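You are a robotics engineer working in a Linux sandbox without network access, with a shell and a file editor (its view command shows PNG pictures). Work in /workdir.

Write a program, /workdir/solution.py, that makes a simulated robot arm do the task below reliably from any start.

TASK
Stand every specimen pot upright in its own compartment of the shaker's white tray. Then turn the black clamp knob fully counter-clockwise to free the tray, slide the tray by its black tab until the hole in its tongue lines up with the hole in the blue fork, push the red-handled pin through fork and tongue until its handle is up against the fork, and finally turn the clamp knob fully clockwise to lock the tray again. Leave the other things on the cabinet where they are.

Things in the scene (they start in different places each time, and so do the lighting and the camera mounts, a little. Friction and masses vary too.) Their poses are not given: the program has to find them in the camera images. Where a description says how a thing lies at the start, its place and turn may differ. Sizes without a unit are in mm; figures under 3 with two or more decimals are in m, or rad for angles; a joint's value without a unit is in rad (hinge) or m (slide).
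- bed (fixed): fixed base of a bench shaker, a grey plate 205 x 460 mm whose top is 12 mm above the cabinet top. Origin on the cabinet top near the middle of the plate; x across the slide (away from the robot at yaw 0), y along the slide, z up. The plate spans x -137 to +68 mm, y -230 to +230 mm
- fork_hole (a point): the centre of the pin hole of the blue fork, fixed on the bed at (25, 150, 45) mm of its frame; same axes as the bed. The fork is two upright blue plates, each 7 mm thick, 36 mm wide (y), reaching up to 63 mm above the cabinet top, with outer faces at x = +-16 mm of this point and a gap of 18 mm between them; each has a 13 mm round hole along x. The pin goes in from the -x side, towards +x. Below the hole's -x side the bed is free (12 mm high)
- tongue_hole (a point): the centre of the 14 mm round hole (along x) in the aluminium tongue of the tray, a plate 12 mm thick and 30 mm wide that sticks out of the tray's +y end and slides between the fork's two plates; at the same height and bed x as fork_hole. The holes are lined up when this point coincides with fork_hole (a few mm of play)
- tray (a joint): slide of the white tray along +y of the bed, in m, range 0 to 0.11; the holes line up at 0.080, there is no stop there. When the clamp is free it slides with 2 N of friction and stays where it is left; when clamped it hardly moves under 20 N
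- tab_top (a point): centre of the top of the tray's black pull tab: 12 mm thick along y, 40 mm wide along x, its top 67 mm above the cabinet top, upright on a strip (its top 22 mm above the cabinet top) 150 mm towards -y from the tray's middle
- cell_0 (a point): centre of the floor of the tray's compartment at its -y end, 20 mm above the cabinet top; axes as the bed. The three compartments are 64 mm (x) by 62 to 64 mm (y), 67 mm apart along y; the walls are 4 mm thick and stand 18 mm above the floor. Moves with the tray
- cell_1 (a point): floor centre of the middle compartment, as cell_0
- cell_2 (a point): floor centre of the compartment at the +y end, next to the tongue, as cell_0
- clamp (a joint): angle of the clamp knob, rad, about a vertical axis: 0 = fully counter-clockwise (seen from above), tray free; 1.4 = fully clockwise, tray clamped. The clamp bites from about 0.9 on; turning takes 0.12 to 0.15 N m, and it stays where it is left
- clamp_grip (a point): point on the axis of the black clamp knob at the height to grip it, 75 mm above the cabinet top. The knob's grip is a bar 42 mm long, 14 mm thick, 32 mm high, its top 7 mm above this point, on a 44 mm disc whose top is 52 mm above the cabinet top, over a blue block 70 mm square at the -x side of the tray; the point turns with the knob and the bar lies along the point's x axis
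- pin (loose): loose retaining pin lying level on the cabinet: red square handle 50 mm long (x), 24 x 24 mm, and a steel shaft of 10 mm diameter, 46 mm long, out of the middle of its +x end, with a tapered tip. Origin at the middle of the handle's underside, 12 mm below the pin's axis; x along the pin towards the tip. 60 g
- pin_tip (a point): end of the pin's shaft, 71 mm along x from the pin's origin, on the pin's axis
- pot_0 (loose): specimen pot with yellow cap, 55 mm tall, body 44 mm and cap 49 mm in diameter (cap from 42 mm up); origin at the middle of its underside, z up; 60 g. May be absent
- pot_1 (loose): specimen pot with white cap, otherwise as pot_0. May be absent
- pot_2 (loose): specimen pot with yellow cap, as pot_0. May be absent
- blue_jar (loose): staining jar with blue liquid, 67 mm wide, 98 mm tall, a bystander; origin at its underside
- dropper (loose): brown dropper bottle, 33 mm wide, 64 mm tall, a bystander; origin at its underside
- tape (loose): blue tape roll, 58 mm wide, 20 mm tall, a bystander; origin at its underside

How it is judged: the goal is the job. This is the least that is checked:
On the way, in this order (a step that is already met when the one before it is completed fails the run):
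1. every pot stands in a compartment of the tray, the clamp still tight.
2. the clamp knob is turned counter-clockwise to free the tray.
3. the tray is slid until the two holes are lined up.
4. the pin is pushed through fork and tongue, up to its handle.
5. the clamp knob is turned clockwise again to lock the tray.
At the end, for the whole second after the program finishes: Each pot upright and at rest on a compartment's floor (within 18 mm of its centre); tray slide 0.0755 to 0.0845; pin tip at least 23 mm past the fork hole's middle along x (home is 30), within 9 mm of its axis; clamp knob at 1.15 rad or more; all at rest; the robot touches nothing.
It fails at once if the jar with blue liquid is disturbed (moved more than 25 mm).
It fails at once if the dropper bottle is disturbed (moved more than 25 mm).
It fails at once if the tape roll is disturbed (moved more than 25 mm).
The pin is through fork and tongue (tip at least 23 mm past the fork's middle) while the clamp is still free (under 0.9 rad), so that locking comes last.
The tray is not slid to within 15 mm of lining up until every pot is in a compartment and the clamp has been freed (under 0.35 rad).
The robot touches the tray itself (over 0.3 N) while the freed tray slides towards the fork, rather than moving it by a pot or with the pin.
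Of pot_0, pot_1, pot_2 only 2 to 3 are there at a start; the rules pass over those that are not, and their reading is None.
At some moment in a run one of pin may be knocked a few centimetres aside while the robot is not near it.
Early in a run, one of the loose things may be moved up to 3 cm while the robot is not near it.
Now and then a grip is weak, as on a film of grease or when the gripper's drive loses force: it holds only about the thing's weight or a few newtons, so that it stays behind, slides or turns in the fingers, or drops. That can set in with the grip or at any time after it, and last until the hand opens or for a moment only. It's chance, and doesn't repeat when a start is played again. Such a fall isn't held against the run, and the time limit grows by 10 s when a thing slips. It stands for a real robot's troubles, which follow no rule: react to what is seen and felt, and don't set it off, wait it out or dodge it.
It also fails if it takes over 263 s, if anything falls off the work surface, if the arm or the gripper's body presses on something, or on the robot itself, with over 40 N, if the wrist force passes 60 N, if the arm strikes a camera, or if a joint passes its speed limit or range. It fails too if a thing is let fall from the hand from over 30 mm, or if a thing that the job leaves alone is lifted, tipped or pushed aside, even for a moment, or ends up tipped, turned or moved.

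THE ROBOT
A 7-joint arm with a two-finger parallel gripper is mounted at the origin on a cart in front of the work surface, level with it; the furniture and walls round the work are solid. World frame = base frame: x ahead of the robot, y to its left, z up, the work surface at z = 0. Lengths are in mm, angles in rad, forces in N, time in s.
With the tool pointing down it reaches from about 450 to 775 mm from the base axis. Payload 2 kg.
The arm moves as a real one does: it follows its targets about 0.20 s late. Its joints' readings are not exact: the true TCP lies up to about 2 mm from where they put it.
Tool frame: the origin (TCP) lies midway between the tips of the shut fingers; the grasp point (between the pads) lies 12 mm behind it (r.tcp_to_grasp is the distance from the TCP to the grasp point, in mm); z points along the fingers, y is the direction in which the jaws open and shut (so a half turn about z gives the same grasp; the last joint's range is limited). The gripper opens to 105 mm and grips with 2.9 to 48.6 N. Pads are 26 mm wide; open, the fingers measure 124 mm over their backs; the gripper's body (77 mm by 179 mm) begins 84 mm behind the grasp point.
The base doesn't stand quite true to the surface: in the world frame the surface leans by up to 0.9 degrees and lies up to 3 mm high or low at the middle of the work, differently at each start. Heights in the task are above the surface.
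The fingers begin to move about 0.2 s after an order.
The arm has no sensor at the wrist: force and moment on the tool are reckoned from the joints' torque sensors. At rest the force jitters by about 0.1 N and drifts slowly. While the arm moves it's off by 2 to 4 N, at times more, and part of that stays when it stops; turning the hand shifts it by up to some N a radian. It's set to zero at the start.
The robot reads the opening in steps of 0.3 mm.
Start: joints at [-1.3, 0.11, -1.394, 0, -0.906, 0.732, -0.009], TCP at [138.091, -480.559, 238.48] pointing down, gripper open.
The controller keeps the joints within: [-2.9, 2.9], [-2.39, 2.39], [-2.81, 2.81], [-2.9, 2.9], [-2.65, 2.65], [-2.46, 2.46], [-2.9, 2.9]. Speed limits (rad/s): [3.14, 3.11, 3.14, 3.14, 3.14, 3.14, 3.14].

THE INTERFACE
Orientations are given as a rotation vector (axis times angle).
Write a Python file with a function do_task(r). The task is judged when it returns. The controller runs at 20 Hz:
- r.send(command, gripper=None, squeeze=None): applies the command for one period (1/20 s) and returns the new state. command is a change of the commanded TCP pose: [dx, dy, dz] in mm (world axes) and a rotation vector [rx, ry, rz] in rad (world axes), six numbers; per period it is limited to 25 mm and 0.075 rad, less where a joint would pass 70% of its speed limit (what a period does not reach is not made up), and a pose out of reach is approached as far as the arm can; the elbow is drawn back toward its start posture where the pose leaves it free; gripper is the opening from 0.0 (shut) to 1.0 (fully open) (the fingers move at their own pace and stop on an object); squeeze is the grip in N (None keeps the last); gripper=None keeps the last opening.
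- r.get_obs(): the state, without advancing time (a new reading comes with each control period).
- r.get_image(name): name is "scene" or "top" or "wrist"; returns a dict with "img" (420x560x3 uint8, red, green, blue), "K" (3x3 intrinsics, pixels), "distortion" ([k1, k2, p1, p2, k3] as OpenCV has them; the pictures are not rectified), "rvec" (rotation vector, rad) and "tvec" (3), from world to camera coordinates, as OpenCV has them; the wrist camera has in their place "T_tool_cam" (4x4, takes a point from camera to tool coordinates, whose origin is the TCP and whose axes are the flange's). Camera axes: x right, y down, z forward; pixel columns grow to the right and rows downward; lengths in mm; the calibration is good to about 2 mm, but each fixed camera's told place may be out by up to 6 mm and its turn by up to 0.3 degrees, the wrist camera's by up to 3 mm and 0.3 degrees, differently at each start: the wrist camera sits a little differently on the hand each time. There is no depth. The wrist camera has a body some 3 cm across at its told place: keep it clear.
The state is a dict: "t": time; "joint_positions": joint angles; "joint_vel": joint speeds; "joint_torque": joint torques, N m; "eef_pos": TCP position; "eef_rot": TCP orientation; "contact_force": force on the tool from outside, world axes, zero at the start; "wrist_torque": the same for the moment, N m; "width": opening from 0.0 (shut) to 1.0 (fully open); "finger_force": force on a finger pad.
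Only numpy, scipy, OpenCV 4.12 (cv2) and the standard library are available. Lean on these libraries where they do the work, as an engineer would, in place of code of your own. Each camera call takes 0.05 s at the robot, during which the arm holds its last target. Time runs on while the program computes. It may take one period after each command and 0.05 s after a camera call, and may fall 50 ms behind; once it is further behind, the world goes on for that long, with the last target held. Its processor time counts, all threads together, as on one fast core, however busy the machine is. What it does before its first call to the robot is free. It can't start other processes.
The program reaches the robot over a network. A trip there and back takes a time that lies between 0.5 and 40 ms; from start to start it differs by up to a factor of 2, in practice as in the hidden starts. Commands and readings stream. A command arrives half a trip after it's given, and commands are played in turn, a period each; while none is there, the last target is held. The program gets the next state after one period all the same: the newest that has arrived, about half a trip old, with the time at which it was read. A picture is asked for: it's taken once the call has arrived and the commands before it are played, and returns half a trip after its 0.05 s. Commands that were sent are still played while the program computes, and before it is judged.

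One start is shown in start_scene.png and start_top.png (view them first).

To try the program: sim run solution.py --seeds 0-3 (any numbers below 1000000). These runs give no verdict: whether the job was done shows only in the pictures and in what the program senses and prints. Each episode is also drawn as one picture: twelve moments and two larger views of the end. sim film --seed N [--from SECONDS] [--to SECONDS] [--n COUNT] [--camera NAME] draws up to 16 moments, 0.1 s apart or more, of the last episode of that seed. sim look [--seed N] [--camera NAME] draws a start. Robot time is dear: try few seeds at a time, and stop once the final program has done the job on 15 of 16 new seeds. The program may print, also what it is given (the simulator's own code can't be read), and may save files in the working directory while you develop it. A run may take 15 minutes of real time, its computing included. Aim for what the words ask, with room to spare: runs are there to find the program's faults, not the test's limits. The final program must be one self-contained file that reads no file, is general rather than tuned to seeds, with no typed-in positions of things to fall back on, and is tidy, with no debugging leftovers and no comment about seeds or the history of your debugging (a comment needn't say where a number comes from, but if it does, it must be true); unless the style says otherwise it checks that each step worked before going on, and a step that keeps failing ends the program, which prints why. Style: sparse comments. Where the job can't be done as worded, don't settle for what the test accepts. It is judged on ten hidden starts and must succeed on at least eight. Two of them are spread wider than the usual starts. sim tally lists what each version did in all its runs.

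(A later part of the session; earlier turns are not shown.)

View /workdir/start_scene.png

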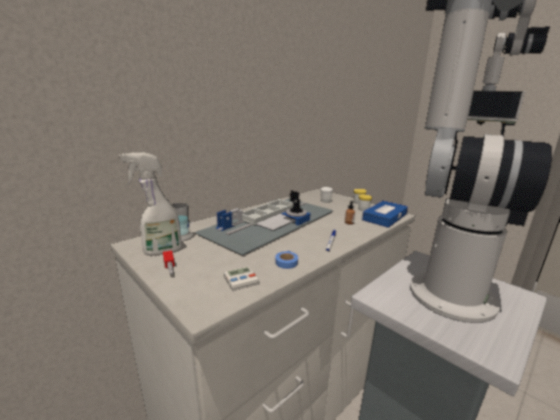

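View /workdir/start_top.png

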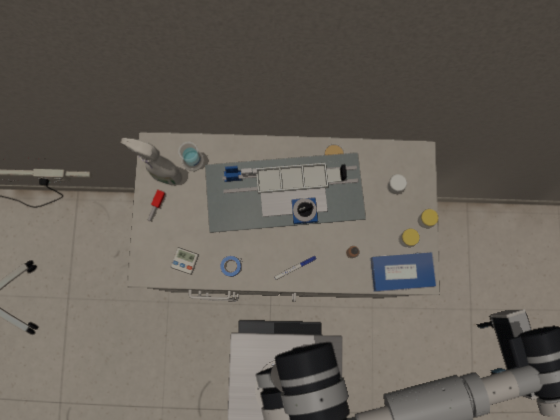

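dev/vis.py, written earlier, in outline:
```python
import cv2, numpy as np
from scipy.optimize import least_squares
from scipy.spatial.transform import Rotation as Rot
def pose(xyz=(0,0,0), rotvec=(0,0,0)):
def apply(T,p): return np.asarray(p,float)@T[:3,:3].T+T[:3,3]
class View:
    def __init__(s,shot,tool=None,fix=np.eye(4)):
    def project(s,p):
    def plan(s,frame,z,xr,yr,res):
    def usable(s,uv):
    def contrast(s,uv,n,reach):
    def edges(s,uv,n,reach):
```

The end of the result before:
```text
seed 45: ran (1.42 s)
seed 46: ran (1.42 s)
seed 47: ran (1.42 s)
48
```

```bash
cd /workdir; cat > dev/l.py <<'E'
import pickle,numpy as np
np.set_printoptions(precision=2,suppress=True,linewidth=180)
rec,log=pickle.load(open('dev/p2_s0.pk','rb'))
for o in log[150:195]+log[-50::3]: print(round(o['t'],2),o['eef_pos'],o['contact_force'],o['wrist_torque'],round(o['finger_force'],1))
from scipy.optimize import least_squares
q=np.array([o['joint_positions'] for o in log]);P=np.array([o['eef_pos'] for o in log])
a=np.c_[q[:,1],q[:,1]-q[:,2],q[:,1]-q[:,2]-q[:,4]]
print(np.ptp(q,axis=0), np.median(np.arctan2(P[:,1],P[:,0])-q[:,0]))
E
python3 dev/l.py
```

```text
7.84 [598.61  78.46 180.41] [-5.52 -2.29 -0.61] [-0.37  0.93 -0.22] 0.0
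7.89 [598.98  78.7  180.37] [-5.18 -2.32 -0.51] [-0.38  0.9  -0.2 ] 0.0
7.94 [599.33  78.85 180.44] [-5.22 -2.47 -0.9 ] [-0.39  0.88 -0.21] 0.0
7.99 [599.52  79.01 180.49] [-5.45 -2.67 -0.6 ] [-0.42  0.94 -0.23] 0.0
8.04 [599.65  79.12 180.51] [-5.25 -2.26 -0.49] [-0.38  0.89 -0.21] 0.0
8.09 [599.75  79.26 180.53] [-5.21 -2.11 -0.45] [-0.36  0.9  -0.22] 0.0
8.14 [599.81  79.39 180.54] [-5.29 -2.15 -0.39] [-0.36  0.92 -0.22] 0.0
8.25 [599.89  79.59 180.54] [-5.64 -2.61 -0.18] [-0.45  0.97 -0.23] 0.0
8.3 [599.93  79.72 180.52] [-5.68 -2.59 -0.09] [-0.45  0.99 -0.23] 0.0
8.35 [600.05  80.14 180.36] [-5.78 -3.3   0.16] [-0.55  1.   -0.23] 0.0
8.4 [600.28  81.26 179.85] [-6.64 -2.74  0.11] [-0.45  1.15 -0.28] 0.0
8.45 [601.15  83.5  178.67] [-6.13 -2.69  0.97] [-0.44  1.04 -0.25] 0.0
8.5 [602.57  86.99 175.49] [-5.04 -2.19  0.53] [-0.34  0.91 -0.23] 0.0
8.55 [602.76  91.3  170.04] [-6.2  -2.01  0.6 ] [-0.33  1.09 -0.28] 0.0
8.6 [602.05  96.22 163.03] [-5.32 -3.99 -0.64] [-0.64  0.92 -0.21] 0.0
8.65 [601.19 101.4  155.56] [-6.08 -2.62  0.49] [-0.48  1.07 -0.24] 0.0
8.7 [600.45 106.47 148.4 ] [-6.27 -2.08  0.12] [-0.41  1.1  -0.27] 0.0
8.75 [599.87 110.96 142.25] [-5.37 -1.58 -1.34] [-0.27  0.92 -0.22] 0.0
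8.8 [599.45 114.45 137.56] [-5.7  -1.99 -0.98] [-0.37  0.98 -0.23] 0.0
8.85 [599.28 116.8  134.5 ] [-6.18 -1.88 -0.26] [-0.39  1.06 -0.26] 0.0
8.9 [599.39 118.21 132.83] [-6.2  -2.43 -0.76] [-0.42  1.07 -0.25] 0.0
8.95 [599.69 118.95 132.08] [-6.82 -3.06 -0.09] [-0.55  1.17 -0.28] 0.0
9.0 [599.97 119.32 131.75] [-6.66 -3.34  0.21] [-0.6   1.15 -0.27] 0.0
9.05 [600.19 119.48 131.62] [-7.07 -3.64 -0.31] [-0.61  1.22 -0.28] 0.0
9.1 [600.28 119.52 131.5 ] [-7.09 -3.61 -0.25] [-0.62  1.22 -0.28] 0.0
9.15 [600.29 119.54 131.37] [-6.94 -3.45 -0.11] [-0.6   1.2  -0.28] 0.0
9.2 [600.27 119.58 131.2 ] [-6.84 -3.61  0.17] [-0.64  1.19 -0.28] 0.0
9.25 [600.25 119.61 131.07] [-6.97 -3.52  0.31] [-0.63  1.21 -0.27] 0.0
9.3 [600.21 119.65 130.97] [-6.76 -3.47  0.46] [-0.62  1.17 -0.28] 0.0
9.41 [600.16 119.76 130.78] [-6.66 -3.24  0.21] [-0.58  1.15 -0.28] 0.0
9.46 [600.16 119.78 130.74] [-6.69 -3.35  0.19] [-0.59  1.16 -0.27] 0.0
9.51 [600.16 119.83 130.7 ] [-6.4  -3.37 -0.08] [-0.58  1.1  -0.25] 0.0
9.56 [600.12 119.85 130.63] [-6.71 -3.43  0.03] [-0.6   1.16 -0.28] 0.0
9.61 [600.11 119.85 130.52] [-6.85 -3.64  0.21] [-0.65  1.19 -0.28] 0.0
9.66 [600.06 119.83 130.35] [-6.83 -4.09  0.25] [-0.72  1.18 -0.26] 0.0
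9.71 [600.01 119.83 130.12] [-6.59 -4.09 -0.25] [-0.7   1.14 -0.27] 0.0
9.76 [599.95 119.83 129.82] [-6.06 -3.77 -0.15] [-0.64  1.05 -0.25] 0.0
9.81 [599.88 119.81 129.44] [-5.59 -3.77  0.73] [-0.68  0.97 -0.22] 0.0
9.86 [599.75 119.79 128.99] [-6.14 -2.75  0.67] [-0.51  1.05 -0.26] 0.0
9.91 [599.65 119.76 128.5 ] [-6.17 -3.44  1.5 ] [-0.67  1.08 -0.27] 0.0
9.96 [599.51 119.73 127.93] [-6.57 -4.66  0.53] [-0.83  1.13 -0.29] 0.0
10.01 [599.38 119.72 127.32] [-7.34 -3.75 -0.73] [-0.62  1.25 -0.33] 0.0
10.06 [599.7  119.77 126.94] [-5.98 -2.54  0.26] [-0.47  1.04 -0.28] 0.0
10.11 [600.35 119.9  126.86] [-6.69 -2.56  1.27] [-0.52  1.15 -0.32] 0.0
10.16 [601.1  120.06 126.92] [-6.03 -3.6   0.16] [-0.65  1.05 -0.29] 0.0
23.74 [540.63 127.58 180.54] [-5.25 -1.74 -1.43] [-0.26  0.9  -0.23] 0.0
23.89 [530.98 155.46 186.  ] [-5.71 -2.73 -1.6 ] [-0.42  0.96 -0.23] 0.0
24.04 [524.74 177.9  192.5 ] [-5.13 -2.55 -1.38] [-0.42  0.85 -0.19] 0.0
24.19 [521.81 192.54 198.45] [-5.79 -3.26 -0.09] [-0.59  0.98 -0.22] 0.0
24.34 [520.53 198.12 200.91] [-5.3  -3.92 -0.19] [-0.67  0.92 -0.2 ] 0.0
24.49 [520.26 199.17 201.56] [-6.25 -3.4  -0.08] [-0.59  1.09 -0.26] 0.0
24.64 [520.23 199.48 201.84] [-6.36 -2.82  0.07] [-0.49  1.1  -0.26] 0.0
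24.85 [520.11 199.75 201.54] [-6.59 -2.88 -0.06] [-0.49  1.14 -0.27] 0.0
25.0 [519.26 201.58 200.81] [-5.23 -3.68 -0.53] [-0.58  0.91 -0.21] 0.0
25.15 [514.21 214.44 200.54] [-5.42 -2.76 -1.16] [-0.38  0.95 -0.23] 0.0
25.3 [504.1  240.11 200.62] [-6.85 -1.7  -0.61] [-0.24  1.2  -0.31] 0.0
25.45 [490.84 271.31 200.4 ] [-5.89 -2.59 -0.98] [-0.42  1.01 -0.24] 0.0
25.6 [478.76 301.1  200.24] [-5.42 -2.5  -0.38] [-0.44  0.92 -0.21] 0.0
25.75 [471.55 321.37 200.2 ] [-6.41 -2.09  0.31] [-0.43  1.09 -0.25] 0.0
25.9 [469.83 327.8  200.36] [-6.15 -2.78 -0.89] [-0.47  1.04 -0.24] 0.0
26.05 [469.94 328.91 200.59] [-5.71 -2.77  0.81] [-0.53  1.   -0.23] 0.0
26.2 [470.   329.33 200.63] [-5.87 -3.38  0.27] [-0.59  1.01 -0.23] 0.0
[1.9  0.45 0.39 0.   0.17 0.16 3.  ] 0.007429616038717959
```

```bash
cd /workdir; cat > dev/t1.py <<'E'
import sys; sys.path.insert(0,'dev')
from vis import *
import pickle,time
from scipy import ndimage
np.set_printoptions(precision=2,suppress=True,linewidth=160)
XR,YR=(250,800),(-500,500)
def ringscore(ch,res,ri,ro):
    D=[]
    for a in np.arange(24)*np.pi/12:
        u=np.array([np.cos(a),np.sin(a)])/res
        sh=lambda r: cv2.warpAffine(ch,np.array([[1,0,-r*u[0]],[0,1,-r*u[1]]]),ch.shape[::-1],borderMode=cv2.BORDER_REPLICATE)
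        D.append(sh(ri)-sh(ro))
    return np.partition(np.array(D),5,axis=0)[5]
out=[]
for s in range(48):
    d=pickle.load(open(f'dev/st/{s}.pk','rb')); v=View(d['top'])
    im=np.maximum(v.plan(np.eye(4),55,XR,YR,2),0); L=np.log(im+8)
    line=f'{s}: '
    vis=np.clip(im[...,::-1],0,255).astype(np.uint8).copy()
    for nm,ch in (('Y',(L[...,0]+L[...,1])/2-L[...,2]),('W',L[...,2].copy())):
        sc=ringscore(ch,2,20,29)
        pk=np.argwhere((sc==ndimage.maximum_filter(sc,15))&(sc>(0.12 if nm=='Y' else 0.04)))
        for r,c in pk:
            core=im[r-5:r+6,c-5:c+6].reshape(-1,3)
            line+=f'{nm}({800-2*r},{500-2*c}) {sc[r,c]:.2f} sd{(core.std(0)/core.mean(0)).max():.2f} y{ch[r,c]:.2f}| '
            cv2.circle(vis,(c,r),15,(0,0,255) if nm=='Y' else (255,0,0),1)
    cv2.putText(vis,str(s),(5,15),0,.5,(255,255,255))
    print(line); out.append(vis[20:,200:])
cv2.imwrite('dev/m.png',np.vstack([np.hstack(out[i:i+6]) for i in range(0,48,6)]))
E
python3 dev/t1.py
```

View /workdir/dev/m.png

```text
0: Y(674,-126) 0.26 sd0.01 y0.51| Y(668,-216) 0.83 sd0.01 y1.02| Y(460,-334) 0.84 sd0.01 y1.03| Y(334,-288) 0.23 sd0.06 y0.12| Y(334,-338) 0.19 sd0.03 y0.11| W(642,288) 0.05 sd0.09 y4.99| W(568,-404) 0.25 sd0.00 y5.09| W(544,-142) 0.13 sd0.00 y5.07| W(536,-192) 0.04 sd0.02 y4.70| W(372,142) 0.09 sd0.10 y4.89| W(336,-340) 0.12 sd0.05 y5.10| W(332,-290) 0.13 sd0.05 y5.03| 
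1: Y(666,-116) 0.25 sd0.01 y0.57| Y(486,-358) 0.83 sd0.01 y1.06| Y(328,-280) 0.22 sd0.06 y0.15| Y(328,-330) 0.15 sd0.02 y0.12| W(664,278) 0.04 sd0.06 y4.91| W(646,-294) 0.21 sd0.00 y5.04| W(606,436) 0.09 sd0.10 y4.76| W(602,372) 0.06 sd0.09 y4.69| W(540,-176) 0.17 sd0.05 y4.98| W(330,126) 0.11 sd0.07 y4.80| W(330,-330) 0.15 sd0.04 y5.07| W(326,-282) 0.11 sd0.05 y5.01| 
2: Y(674,-124) 0.27 sd0.01 y0.54| Y(466,-388) 0.85 sd0.01 y1.03| Y(458,-290) 0.81 sd0.01 y1.02| Y(336,-290) 0.25 sd0.05 y0.14| Y(336,-338) 0.22 sd0.03 y0.09| W(616,-284) 0.23 sd0.00 y5.12| W(546,-142) 0.09 sd0.00 y5.11| W(524,406) 0.05 sd0.09 y5.04| W(338,-338) 0.10 sd0.05 y5.14| W(336,130) 0.10 sd0.26 y4.96| W(334,-290) 0.10 sd0.05 y5.05| 
3: Y(670,-130) 0.23 sd0.01 y0.47| Y(454,-380) 0.85 sd0.01 y1.00| Y(332,-346) 0.25 sd0.03 y0.09| Y(330,-292) 0.13 sd0.06 y0.09| W(672,454) 0.05 sd0.04 y5.07| W(662,430) 0.06 sd0.03 y5.06| W(602,358) 0.08 sd0.05 y4.76| W(556,-210) 0.18 sd0.01 y5.10| W(544,-338) 0.25 sd0.00 y5.12| W(370,112) 0.08 sd0.03 y4.88| W(334,-344) 0.08 sd0.05 y5.17| W(330,-296) 0.16 sd0.05 y5.07| 
4: Y(664,-122) 0.19 sd0.00 y0.43| Y(588,-390) 0.76 sd0.01 y0.92| Y(326,-338) 0.19 sd0.02 y-0.04| Y(324,-286) 0.18 sd0.02 y-0.04| W(660,438) 0.05 sd0.02 y5.16| W(630,276) 0.10 sd0.04 y5.06| W(604,374) 0.06 sd0.08 y4.56| W(534,-156) 0.10 sd0.00 y5.18| W(444,-280) 0.17 sd0.00 y5.18| W(336,168) 0.09 sd0.05 y5.01| W(326,-334) 0.08 sd0.02 y5.18| W(324,-288) 0.08 sd0.02 y5.16| 
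5: Y(666,-124) 0.21 sd0.00 y0.44| Y(534,-254) 0.75 sd0.01 y0.94| Y(330,-338) 0.19 sd0.02 y-0.05| Y(328,-288) 0.20 sd0.02 y-0.03| W(670,438) 0.05 sd0.03 y5.14| W(670,336) 0.08 sd0.06 y5.03| W(650,420) 0.05 sd0.36 y4.98| W(606,364) 0.10 sd0.09 y4.79| W(606,-340) 0.23 sd0.00 y5.19| W(568,-110) 0.23 sd0.00 y5.19| W(330,-336) 0.10 sd0.02 y5.19| W(328,-290) 0.09 sd0.02 y5.15| W(316,158) 0.10 sd0.05 y4.98| 
6: Y(672,-126) 0.15 sd0.00 y0.33| Y(612,-266) 0.63 sd0.01 y0.78| Y(610,-340) 0.66 sd0.01 y0.79| Y(334,-294) 0.19 sd0.01 y-0.03| Y(334,-344) 0.13 sd0.00 y-0.04| W(668,440) 0.05 sd0.02 y5.04| W(606,366) 0.05 sd0.10 y4.63| W(588,428) 0.05 sd0.00 y4.88| W(552,-98) 0.13 sd0.00 y5.04| W(512,-284) 0.15 sd0.00 y5.04| W(336,-344) 0.06 sd0.01 y5.04| W(332,156) 0.04 sd0.09 y4.91| W(332,-294) 0.09 sd0.01 y5.04| 
7: Y(674,-124) 0.19 sd0.00 y0.46| Y(614,-340) 0.83 sd0.01 y1.00| Y(410,-340) 0.86 sd0.01 y1.00| Y(336,-340) 0.16 sd0.02 y-0.03| Y(334,-288) 0.23 sd0.03 y-0.00| W(668,442) 0.04 sd0.03 y5.04| W(608,366) 0.09 sd0.08 y4.62| W(596,434) 0.05 sd0.01 y4.84| W(540,-166) 0.20 sd0.00 y5.09| W(536,-322) 0.24 sd0.00 y5.08| W(336,-336) 0.10 sd0.03 y5.09| W(334,-290) 0.10 sd0.03 y5.02| W(330,110) 0.11 sd0.03 y4.85| 
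8: Y(668,-126) 0.22 sd0.00 y0.49| Y(492,-390) 0.76 sd0.01 y0.97| Y(330,-292) 0.21 sd0.04 y0.01| Y(330,-344) 0.15 sd0.02 y-0.05| W(674,234) 0.06 sd0.04 y5.02| W(600,354) 0.09 sd0.10 y4.72| W(578,-180) 0.20 sd0.03 y5.13| W(564,-296) 0.23 sd0.00 y5.16| W(332,-342) 0.13 sd0.04 y5.20| W(328,-292) 0.11 sd0.04 y5.15| 
9: Y(682,-120) 0.16 sd0.00 y0.39| Y(586,-352) 0.78 sd0.01 y0.97| Y(476,-384) 0.79 sd0.01 y0.97| Y(338,-286) 0.21 sd0.03 y-0.01| Y(338,-336) 0.15 sd0.01 y-0.03| W(686,460) 0.05 sd0.03 y5.15| W(676,438) 0.07 sd0.04 y5.13| W(614,432) 0.05 sd0.04 y4.94| W(606,-164) 0.18 sd0.00 y5.18| W(360,110) 0.09 sd0.11 y4.95| W(340,-338) 0.09 sd0.03 y5.19| W(336,-288) 0.10 sd0.02 y5.15| 
10: Y(670,-122) 0.25 sd0.00 y0.53| Y(548,-394) 0.81 sd0.01 y1.05| Y(532,-330) 0.83 sd0.01 y1.03| Y(332,-288) 0.18 sd0.05 y0.13| Y(332,-336) 0.18 sd0.02 y0.09| W(668,440) 0.05 sd0.03 y5.03| W(638,278) 0.08 sd0.05 y4.97| W(606,366) 0.07 sd0.05 y4.84| W(576,-178) 0.22 sd0.01 y5.10| W(498,-124) 0.07 sd0.00 y5.09| W(442,-348) 0.22 sd0.00 y5.10| W(334,-336) 0.11 sd0.05 y5.16| W(330,-288) 0.16 sd0.04 y5.08| 
11: Y(660,-124) 0.29 sd0.00 y0.53| Y(632,-306) 0.82 sd0.01 y1.02| Y(324,-342) 0.22 sd0.03 y0.09| Y(322,-288) 0.16 sd0.06 y0.11| W(670,462) 0.04 sd0.03 y5.04| W(552,8) 0.06 sd0.00 y5.06| W(544,-42) 0.07 sd0.00 y5.06| W(536,-108) 0.06 sd0.00 y5.06| W(514,-300) 0.22 sd0.00 y5.11| W(500,354) 0.10 sd0.10 y5.01| W(328,136) 0.07 sd0.19 y4.52| W(324,-338) 0.09 sd0.03 y5.13| W(322,-292) 0.13 sd0.05 y5.03| 
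12: Y(670,-122) 0.16 sd0.00 y0.40| Y(620,-278) 0.82 sd0.01 y0.94| Y(486,-284) 0.79 sd0.01 y0.95| Y(330,-284) 0.18 sd0.02 y-0.02| Y(330,-334) 0.15 sd0.01 y-0.02| W(668,442) 0.06 sd0.03 y5.15| W(656,298) 0.06 sd0.05 y5.06| W(606,370) 0.07 sd0.10 y4.77| W(540,-126) 0.16 sd0.00 y5.20| W(530,-178) 0.10 sd0.01 y4.93| W(334,184) 0.11 sd0.03 y4.96| W(332,-334) 0.09 sd0.02 y5.20| W(328,-286) 0.11 sd0.01 y5.18| 
13: Y(682,-122) 0.13 sd0.00 y0.45| Y(550,-282) 0.74 sd0.01 y0.90| Y(514,-358) 0.74 sd0.01 y0.90| Y(336,-288) 0.19 sd0.05 y0.09| Y(336,-338) 0.13 sd0.02 y0.05| W(680,462) 0.04 sd0.02 y5.02| W(672,442) 0.05 sd0.02 y5.03| W(610,366) 0.06 sd0.05 y4.72| W(606,-140) 0.12 sd0.00 y5.11| W(440,-308) 0.23 sd0.00 y5.09| W(366,118) 0.07 sd0.04 y4.85| W(338,-338) 0.13 sd0.04 y5.15| W(334,-290) 0.15 sd0.04 y5.08| 
14: Y(668,-116) 0.27 sd0.00 y0.54| Y(564,-262) 0.83 sd0.01 y1.04| Y(332,-332) 0.18 sd0.04 y0.10| Y(330,-282) 0.21 sd0.07 y0.16| W(670,254) 0.11 sd0.07 y4.96| W(666,450) 0.05 sd0.02 y5.05| W(604,370) 0.09 sd0.02 y4.88| W(564,-104) 0.21 sd0.00 y5.12| W(448,-260) 0.18 sd0.00 y5.11| W(338,178) 0.09 sd0.06 y4.90| W(332,-336) 0.19 sd0.04 y5.14| W(328,-284) 0.12 sd0.06 y4.51| 
15: Y(666,-120) 0.16 sd0.00 y0.36| Y(594,-306) 0.62 sd0.01 y0.81| Y(332,-336) 0.13 sd0.01 y-0.03| Y(330,-288) 0.18 sd0.01 y0.01| W(670,446) 0.05 sd0.01 y5.15| W(642,282) 0.08 sd0.03 y5.06| W(606,372) 0.07 sd0.10 y4.84| W(578,-174) 0.16 sd0.03 y5.17| W(534,-372) 0.15 sd0.00 y5.16| W(332,-334) 0.08 sd0.01 y5.16| W(328,-286) 0.07 sd0.01 y5.15| W(320,156) 0.07 sd0.04 y5.02| 
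16: Y(668,-130) 0.18 sd0.00 y0.42| Y(622,-300) 0.76 sd0.00 y0.94| Y(484,-408) 0.77 sd0.01 y0.94| Y(330,-348) 0.19 sd0.02 y-0.04| Y(328,-294) 0.17 sd0.02 y-0.03| W(664,432) 0.05 sd0.03 y5.14| W(608,356) 0.11 sd0.04 y4.78| W(600,426) 0.15 sd0.04 y4.96| W(542,-154) 0.18 sd0.00 y5.20| W(402,-322) 0.20 sd0.00 y5.19| W(358,108) 0.08 sd0.05 y4.98| W(330,-344) 0.10 sd0.02 y5.19| W(328,-296) 0.11 sd0.02 y5.17| 
17: Y(664,-122) 0.22 sd0.01 y0.52| Y(456,-390) 0.70 sd0.01 y0.95| Y(398,-318) 0.68 sd0.01 y0.93| Y(326,-288) 0.14 sd0.05 y0.16| Y(326,-336) 0.19 sd0.03 y0.09| W(672,464) 0.04 sd0.04 y4.90| W(660,440) 0.05 sd0.05 y4.89| W(570,-200) 0.12 sd0.00 y4.91| W(560,-356) 0.24 sd0.00 y4.96| W(356,164) 0.06 sd0.07 y4.73| W(328,-332) 0.11 sd0.05 y4.99| W(324,-288) 0.16 sd0.04 y4.89| 
18: Y(670,-118) 0.29 sd0.01 y0.56| Y(608,-352) 0.83 sd0.01 y1.05| Y(460,-266) 0.87 sd0.01 y1.06| Y(332,-282) 0.24 sd0.06 y0.16| Y(332,-330) 0.19 sd0.02 y0.13| W(680,468) 0.04 sd0.03 y4.97| W(644,290) 0.10 sd0.09 y4.91| W(610,364) 0.20 sd0.02 y4.66| W(584,-270) 0.24 sd0.00 y5.05| W(550,-102) 0.24 sd0.00 y5.02| W(364,122) 0.08 sd0.05 y4.82| W(334,-332) 0.14 sd0.05 y5.07| W(330,-282) 0.10 sd0.05 y5.02| 
19: Y(672,-116) 0.26 sd0.00 y0.52| Y(534,-364) 0.82 sd0.01 y1.02| Y(336,-332) 0.16 sd0.03 y0.00| Y(334,-282) 0.14 sd0.04 y0.07| W(670,446) 0.04 sd0.02 y5.01| W(620,-356) 0.24 sd0.00 y5.08| W(612,378) 0.09 sd0.05 y4.75| W(566,-178) 0.22 sd0.00 y5.10| W(486,-128) 0.11 sd0.01 y5.12| W(462,-78) 0.05 sd0.62 y3.87| W(356,164) 0.09 sd0.03 y4.86| W(336,-328) 0.10 sd0.03 y5.14| W(334,-282) 0.14 sd0.04 y5.06| 
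20: Y(672,-130) 0.28 sd0.01 y0.55| Y(568,-412) 0.66 sd0.01 y0.88| Y(450,-300) 0.60 sd0.01 y0.80| Y(332,-350) 0.14 sd0.04 y0.12| Y(330,-296) 0.17 sd0.06 y0.14| W(660,426) 0.05 sd0.02 y4.99| W(656,404) 0.05 sd0.05 y5.01| W(648,284) 0.09 sd0.07 y4.84| W(610,370) 0.12 sd0.09 y5.00| W(604,350) 0.12 sd0.02 y5.03| W(534,-162) 0.18 sd0.24 y4.42| W(380,-20) 0.12 sd0.01 y4.77| W(332,-348) 0.11 sd0.04 y4.96| W(330,-300) 0.09 sd0.05 y4.85| 
21: Y(678,-118) 0.20 sd0.00 y0.42| Y(622,-308) 0.80 sd0.01 y0.95| Y(524,-362) 0.81 sd0.01 y0.96| Y(338,-288) 0.17 sd0.03 y0.02| Y(338,-334) 0.19 sd0.02 y-0.04| W(680,466) 0.04 sd0.02 y5.10| W(674,450) 0.05 sd0.01 y5.12| W(614,372) 0.05 sd0.09 y4.81| W(568,-118) 0.20 sd0.13 y5.15| W(514,406) 0.11 sd0.04 y5.05| W(412,-314) 0.22 sd0.00 y5.19| W(392,130) 0.08 sd0.09 y4.96| W(338,-336) 0.10 sd0.02 y5.22| W(336,-288) 0.15 sd0.03 y5.14| 
22: Y(670,-126) 0.20 sd0.00 y0.45| Y(592,-258) 0.74 sd0.01 y0.94| Y(432,-272) 0.78 sd0.01 y0.95| Y(330,-290) 0.21 sd0.03 y-0.04| Y(330,-342) 0.16 sd0.01 y-0.05| W(668,304) 0.10 sd0.05 y5.04| W(662,434) 0.06 sd0.03 y5.15| W(606,358) 0.10 sd0.04 y4.73| W(564,-134) 0.15 sd0.01 y5.19| W(504,-298) 0.21 sd0.00 y5.20| W(478,-92) 0.06 sd0.00 y5.18| W(332,-342) 0.08 sd0.03 y5.20| W(328,-292) 0.12 sd0.02 y5.17| 
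23: Y(672,-130) 0.28 sd0.01 y0.60| Y(526,-350) 0.83 sd0.01 y1.07| Y(332,-344) 0.19 sd0.05 y0.18| Y(330,-292) 0.16 sd0.12 y0.20| W(680,458) 0.05 sd0.02 y4.86| W(616,376) 0.05 sd0.02 y4.39| W(604,290) 0.05 sd0.21 y4.60| W(572,78) 0.16 sd0.00 y4.91| W(572,10) 0.10 sd0.00 y4.91| W(566,-54) 0.11 sd0.00 y4.91| W(510,-266) 0.32 sd0.00 y4.95| W(498,108) 0.05 sd0.01 y4.93| W(342,-208) 0.10 sd0.01 y4.74| W(332,-342) 0.10 sd0.05 y4.83| W(330,-294) 0.12 sd0.12 y4.74| 
24: Y(664,-116) 0.13 sd0.00 y0.30| Y(608,-344) 0.77 sd0.01 y0.89| Y(542,-384) 0.76 sd0.01 y0.88| Y(328,-330) 0.17 sd0.01 y-0.03| Y(326,-284) 0.17 sd0.00 y-0.02| W(658,448) 0.05 sd0.04 y5.11| W(582,438) 0.11 sd0.00 y5.00| W(536,-208) 0.12 sd0.00 y5.11| W(430,-340) 0.11 sd0.00 y5.11| W(332,98) 0.08 sd0.07 y5.01| W(328,-328) 0.07 sd0.01 y5.09| W(324,-282) 0.06 sd0.00 y5.10| 
25: Y(664,-124) 0.26 sd0.00 y0.50| Y(562,-392) 0.69 sd0.01 y0.89| Y(486,-334) 0.67 sd0.01 y0.87| Y(328,-290) 0.16 sd0.06 y0.14| W(660,434) 0.07 sd0.03 y5.02| W(644,292) 0.08 sd0.10 y5.01| W(552,54) 0.12 sd0.06 y4.80| W(544,-224) 0.10 sd0.02 y4.98| W(540,-26) 0.11 sd0.04 y5.04| W(538,-110) 0.11 sd0.01 y5.04| W(536,-174) 0.11 sd0.01 y5.04| W(470,-32) 0.14 sd0.01 y4.94| W(470,-170) 0.05 sd0.00 y5.02| W(452,-292) 0.04 sd0.10 y4.92| W(422,-308) 0.41 sd0.00 y5.02| W(360,102) 0.17 sd0.08 y4.55| W(334,292) 0.05 sd0.21 y5.01| W(330,-340) 0.13 sd0.04 y5.02| W(326,-292) 0.12 sd0.05 y4.96| W(288,-16) 0.05 sd0.01 y4.90| 
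26: Y(662,-120) 0.25 sd0.00 y0.47| Y(588,-278) 0.74 sd0.01 y0.89| Y(512,-322) 0.76 sd0.01 y0.89| Y(326,-336) 0.15 sd0.03 y-0.03| Y(324,-284) 0.23 sd0.04 y0.01| W(660,442) 0.05 sd0.02 y5.07| W(602,362) 0.16 sd0.02 y4.77| W(568,-118) 0.18 sd0.00 y5.14| W(508,388) 0.11 sd0.04 y5.00| W(326,180) 0.13 sd0.10 y4.91| W(326,-334) 0.11 sd0.03 y5.16| W(322,-288) 0.09 sd0.03 y5.10| 
27: Y(674,-126) 0.23 sd0.00 y0.50| Y(594,-358) 0.85 sd0.01 y1.01| Y(426,-296) 0.84 sd0.01 y1.01| Y(336,-294) 0.14 sd0.04 y0.05| Y(336,-344) 0.17 sd0.02 y-0.02| W(670,434) 0.05 sd0.02 y5.03| W(658,274) 0.10 sd0.07 y4.95| W(616,430) 0.05 sd0.09 y4.81| W(608,364) 0.06 sd0.13 y4.72| W(578,-154) 0.24 sd0.08 y5.07| W(470,-398) 0.23 sd0.00 y5.09| W(366,154) 0.12 sd0.08 y4.87| W(336,-340) 0.10 sd0.03 y5.14| W(334,-294) 0.17 sd0.04 y5.06| 
28: Y(670,-116) 0.16 sd0.00 y0.34| Y(616,-332) 0.81 sd0.01 y0.94| Y(522,-324) 0.83 sd0.01 y0.94| Y(332,-284) 0.24 sd0.02 y0.01| Y(332,-332) 0.21 sd0.01 y-0.01| W(670,450) 0.07 sd0.02 y5.16| W(586,-182) 0.21 sd0.03 y5.19| W(584,436) 0.12 sd0.01 y4.97| W(454,-372) 0.21 sd0.00 y5.20| W(332,-330) 0.07 sd0.01 y5.20| W(330,-284) 0.16 sd0.01 y5.17| W(328,158) 0.11 sd0.06 y4.99| 
29: Y(668,-120) 0.29 sd0.00 y0.56| Y(594,-402) 0.79 sd0.01 y1.04| Y(426,-290) 0.83 sd0.01 y1.03| Y(332,-340) 0.16 sd0.03 y0.08| Y(330,-288) 0.13 sd0.04 y0.12| W(656,438) 0.06 sd0.03 y5.00| W(656,296) 0.05 sd0.07 y4.96| W(642,-302) 0.23 sd0.00 y5.07| W(598,368) 0.09 sd0.05 y4.74| W(532,-154) 0.22 sd0.00 y5.09| W(332,-336) 0.13 sd0.03 y5.11| W(330,-290) 0.12 sd0.04 y5.01| W(322,120) 0.07 sd0.02 y4.86| 
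30: Y(662,-126) 0.24 sd0.01 y0.48| Y(504,-268) 0.87 sd0.01 y1.02| Y(398,-320) 0.88 sd0.01 y1.01| Y(326,-292) 0.26 sd0.05 y0.09| Y(326,-340) 0.17 sd0.02 y0.04| W(664,338) 0.10 sd0.08 y4.95| W(662,430) 0.06 sd0.03 y5.06| W(616,364) 0.12 sd0.02 y4.89| W(538,-114) 0.11 sd0.21 y4.64| W(534,-166) 0.05 sd0.03 y4.73| W(524,140) 0.17 sd0.05 y4.65| W(336,94) 0.07 sd0.19 y4.85| W(328,-340) 0.14 sd0.05 y5.15| W(324,-292) 0.15 sd0.05 y5.06| 
31: Y(544,-352) 0.76 sd0.01 y0.95| Y(464,-340) 0.76 sd0.01 y0.95| Y(338,-334) 0.15 sd0.03 y-0.05| Y(336,-286) 0.18 sd0.03 y-0.02| W(692,470) 0.04 sd0.05 y5.15| W(680,440) 0.06 sd0.03 y5.17| W(626,-350) 0.24 sd0.00 y5.21| W(596,434) 0.18 sd0.00 y4.96| W(596,-186) 0.19 sd0.00 y5.26| W(590,-238) 0.06 sd0.03 y4.97| W(372,168) 0.11 sd0.10 y4.97| W(338,-336) 0.16 sd0.02 y5.26| W(336,-288) 0.13 sd0.03 y5.19| 
32: Y(672,-114) 0.21 sd0.00 y0.39| Y(546,-274) 0.80 sd0.01 y0.89| Y(512,-364) 0.78 sd0.01 y0.89| Y(332,-280) 0.24 sd0.01 y-0.04| Y(332,-328) 0.21 sd0.00 y-0.03| W(612,384) 0.10 sd0.10 y4.75| W(550,-128) 0.14 sd0.00 y5.06| W(354,190) 0.04 sd0.04 y4.97| W(334,-328) 0.07 sd0.01 y5.06| W(330,-280) 0.08 sd0.01 y5.06| 
33: Y(670,-124) 0.25 sd0.00 y0.40| Y(594,-352) 0.79 sd0.01 y0.91| Y(492,-296) 0.81 sd0.01 y0.91| Y(332,-292) 0.23 sd0.01 y0.00| Y(332,-340) 0.20 sd0.01 y-0.02| W(650,278) 0.07 sd0.05 y5.04| W(606,360) 0.13 sd0.05 y4.97| W(560,-146) 0.12 sd0.06 y4.96| W(372,120) 0.05 sd0.14 y5.01| W(332,-342) 0.06 sd0.01 y5.14| W(330,-292) 0.09 sd0.01 y5.12| 
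34: Y(666,-130) 0.17 sd0.00 y0.42| Y(462,-368) 0.60 sd0.01 y0.83| Y(328,-296) 0.17 sd0.04 y0.02| W(658,280) 0.11 sd0.06 y4.96| W(602,358) 0.05 sd0.07 y4.68| W(546,-166) 0.16 sd0.08 y5.13| W(546,-298) 0.23 sd0.00 y5.11| W(334,150) 0.08 sd0.05 y4.88| W(330,-346) 0.12 sd0.03 y5.15| W(328,-298) 0.10 sd0.03 y5.08| 
35: Y(670,-124) 0.23 sd0.01 y0.50| Y(564,-360) 0.68 sd0.01 y0.88| Y(466,-348) 0.66 sd0.01 y0.85| Y(332,-340) 0.14 sd0.04 y0.04| Y(330,-290) 0.22 sd0.04 y0.10| W(646,310) 0.13 sd0.06 y4.94| W(602,362) 0.08 sd0.03 y4.61| W(584,-178) 0.14 sd0.00 y5.00| W(332,-338) 0.12 sd0.04 y5.09| W(328,-290) 0.08 sd0.04 y5.03| W(326,108) 0.08 sd0.10 y4.89| 
36: Y(664,-126) 0.19 sd0.00 y0.46| Y(558,-390) 0.67 sd0.01 y0.87| Y(410,-272) 0.66 sd0.01 y0.85| Y(328,-294) 0.16 sd0.04 y0.03| Y(328,-344) 0.17 sd0.02 y-0.04| W(664,434) 0.06 sd0.02 y5.06| W(598,428) 0.05 sd0.04 y4.90| W(598,358) 0.06 sd0.09 y4.68| W(580,-284) 0.22 sd0.00 y5.13| W(530,-144) 0.19 sd0.00 y5.16| W(342,110) 0.10 sd0.07 y4.92| W(330,-344) 0.11 sd0.04 y5.16| W(326,-294) 0.16 sd0.04 y5.09| 
37: Y(676,-120) 0.25 sd0.01 y0.49| Y(480,-382) 0.83 sd0.01 y0.98| Y(474,-296) 0.83 sd0.01 y0.98| Y(338,-340) 0.23 sd0.02 y-0.02| Y(336,-286) 0.18 sd0.03 y-0.00| W(666,438) 0.05 sd0.04 y5.04| W(612,376) 0.05 sd0.07 y4.53| W(590,-396) 0.25 sd0.00 y5.11| W(566,-132) 0.15 sd0.00 y5.10| W(352,90) 0.09 sd0.06 y4.91| W(338,-336) 0.09 sd0.02 y5.10| W(336,-288) 0.11 sd0.03 y5.05| 
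38: Y(674,-120) 0.21 sd0.00 y0.44| Y(548,-320) 0.70 sd0.01 y0.84| Y(336,-336) 0.18 sd0.02 y-0.04| Y(334,-286) 0.17 sd0.03 y0.00| W(684,476) 0.06 sd0.03 y5.05| W(670,446) 0.05 sd0.04 y5.04| W(606,368) 0.05 sd0.08 y4.60| W(544,-140) 0.13 sd0.00 y5.03| W(452,-346) 0.21 sd0.00 y5.11| W(350,160) 0.06 sd0.14 y4.92| W(336,-336) 0.08 sd0.02 y5.11| W(334,-286) 0.13 sd0.03 y5.07| 
39: Y(672,-128) 0.23 sd0.00 y0.46| Y(540,-348) 0.79 sd0.01 y0.97| Y(468,-334) 0.80 sd0.01 y0.96| Y(334,-342) 0.16 sd0.03 y-0.05| Y(332,-294) 0.20 sd0.03 y0.03| W(668,438) 0.05 sd0.02 y5.10| W(630,268) 0.10 sd0.04 y5.05| W(618,-338) 0.22 sd0.00 y5.17| W(608,362) 0.12 sd0.03 y4.79| W(548,-188) 0.19 sd0.00 y5.18| W(370,130) 0.13 sd0.07 y4.98| W(334,-342) 0.11 sd0.03 y5.19| W(332,-294) 0.13 sd0.03 y5.09| 
40: Y(660,-130) 0.24 sd0.00 y0.46| Y(490,-348) 0.73 sd0.01 y0.87| Y(396,-306) 0.73 sd0.01 y0.86| Y(324,-298) 0.23 sd0.05 y0.12| Y(324,-344) 0.17 sd0.02 y0.00| W(670,454) 0.06 sd0.03 y5.10| W(658,428) 0.06 sd0.04 y5.09| W(600,368) 0.04 sd0.06 y4.65| W(590,352) 0.04 sd0.08 y4.68| W(560,-138) 0.26 sd0.00 y5.20| W(332,156) 0.05 sd0.05 y4.94| W(326,-346) 0.11 sd0.04 y5.17| W(322,-298) 0.11 sd0.05 y4.97| 
41: Y(506,-294) 0.52 sd0.01 y0.68| Y(328,-340) 0.14 sd0.03 y0.11| W(670,460) 0.04 sd0.03 y5.03| W(660,438) 0.06 sd0.03 y5.01| W(640,304) 0.05 sd0.07 y4.97| W(600,-110) 0.19 sd0.00 y5.14| W(416,-208) 0.21 sd0.00 y5.09| W(336,128) 0.08 sd0.03 y4.88| W(328,-336) 0.07 sd0.03 y5.10| W(324,-290) 0.06 sd0.04 y5.04| 
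42: Y(674,-130) 0.16 sd0.00 y0.32| Y(570,-318) 0.65 sd0.01 y0.79| Y(484,-372) 0.67 sd0.01 y0.80| Y(332,-294) 0.19 sd0.02 y-0.02| W(686,466) 0.07 sd0.03 y5.12| W(672,436) 0.08 sd0.04 y5.09| W(594,-184) 0.18 sd0.00 y5.14| W(560,-410) 0.30 sd0.00 y5.14| W(366,138) 0.11 sd0.11 y4.95| W(334,-344) 0.10 sd0.02 y5.14| W(330,-296) 0.10 sd0.02 y5.10| 
43: Y(672,-120) 0.23 sd0.00 y0.52| Y(506,-366) 0.75 sd0.01 y1.01| Y(412,-192) 0.78 sd0.01 y1.00| Y(332,-290) 0.22 sd0.04 y0.05| Y(332,-340) 0.12 sd0.01 y-0.03| W(674,236) 0.09 sd0.04 y4.97| W(600,366) 0.09 sd0.08 y4.75| W(594,-194) 0.20 sd0.01 y5.08| W(594,-322) 0.23 sd0.00 y5.11| W(504,-152) 0.09 sd0.01 y5.15| W(354,148) 0.05 sd0.04 y4.87| W(334,-338) 0.13 sd0.03 y5.16| W(332,-290) 0.12 sd0.04 y5.08| 
44: Y(676,-122) 0.27 sd0.01 y0.55| Y(590,-396) 0.80 sd0.01 y1.08| Y(512,-394) 0.84 sd0.02 y1.07| Y(338,-288) 0.22 sd0.05 y0.11| Y(338,-336) 0.16 sd0.02 y0.06| W(666,436) 0.06 sd0.03 y4.99| W(662,278) 0.05 sd0.07 y4.94| W(612,362) 0.04 sd0.04 y4.64| W(570,-256) 0.29 sd0.12 y5.01| W(566,-202) 0.08 sd0.00 y5.01| W(556,-138) 0.08 sd0.00 y5.01| W(550,-412) 0.05 sd0.03 y4.78| W(548,-72) 0.08 sd0.00 y5.00| W(484,-212) 0.08 sd0.03 y4.99| W(340,-338) 0.14 sd0.04 y5.10| W(336,-288) 0.14 sd0.04 y5.04| W(334,148) 0.18 sd0.14 y4.73| 
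45: Y(678,-130) 0.31 sd0.01 y0.56| Y(600,-296) 0.83 sd0.01 y1.04| Y(340,-348) 0.14 sd0.04 y0.13| Y(338,-294) 0.24 sd0.06 y0.15| W(686,458) 0.04 sd0.02 y4.95| W(584,-106) 0.09 sd0.00 y4.93| W(572,18) 0.09 sd0.00 y4.94| W(572,-38) 0.09 sd0.00 y4.93| W(512,-114) 0.09 sd0.01 y4.98| W(452,-308) 0.24 sd0.00 y5.02| W(366,112) 0.06 sd0.19 y4.40| W(340,-346) 0.14 sd0.04 y5.04| W(336,-296) 0.12 sd0.05 y4.98| 
46: Y(676,-130) 0.24 sd0.00 y0.47| Y(560,-374) 0.69 sd0.01 y0.91| Y(456,-342) 0.61 sd0.02 y0.80| Y(338,-344) 0.14 sd0.11 y-0.03| Y(334,-294) 0.18 sd0.05 y0.16| W(678,452) 0.04 sd0.03 y5.04| W(662,272) 0.05 sd0.06 y4.93| W(604,358) 0.10 sd0.09 y4.76| W(596,-180) 0.26 sd0.01 y5.11| W(354,-262) 0.06 sd0.13 y4.78| W(344,154) 0.15 sd0.05 y4.88| W(336,-344) 0.10 sd0.11 y5.08| 
47: Y(674,-120) 0.23 sd0.00 y0.46| Y(528,-364) 0.85 sd0.01 y1.00| Y(514,-272) 0.85 sd0.01 y0.99| Y(338,-338) 0.15 sd0.03 y-0.02| Y(336,-284) 0.22 sd0.04 y-0.01| W(672,446) 0.07 sd0.03 y5.04| W(616,-286) 0.23 sd0.00 y5.11| W(608,364) 0.08 sd0.05 y4.70| W(602,436) 0.05 sd0.04 y4.87| W(570,-104) 0.18 sd0.01 y5.10| W(342,186) 0.04 sd0.08 y4.88| W(338,-334) 0.11 sd0.03 y5.11| W(334,-288) 0.10 sd0.02 y5.06|
```

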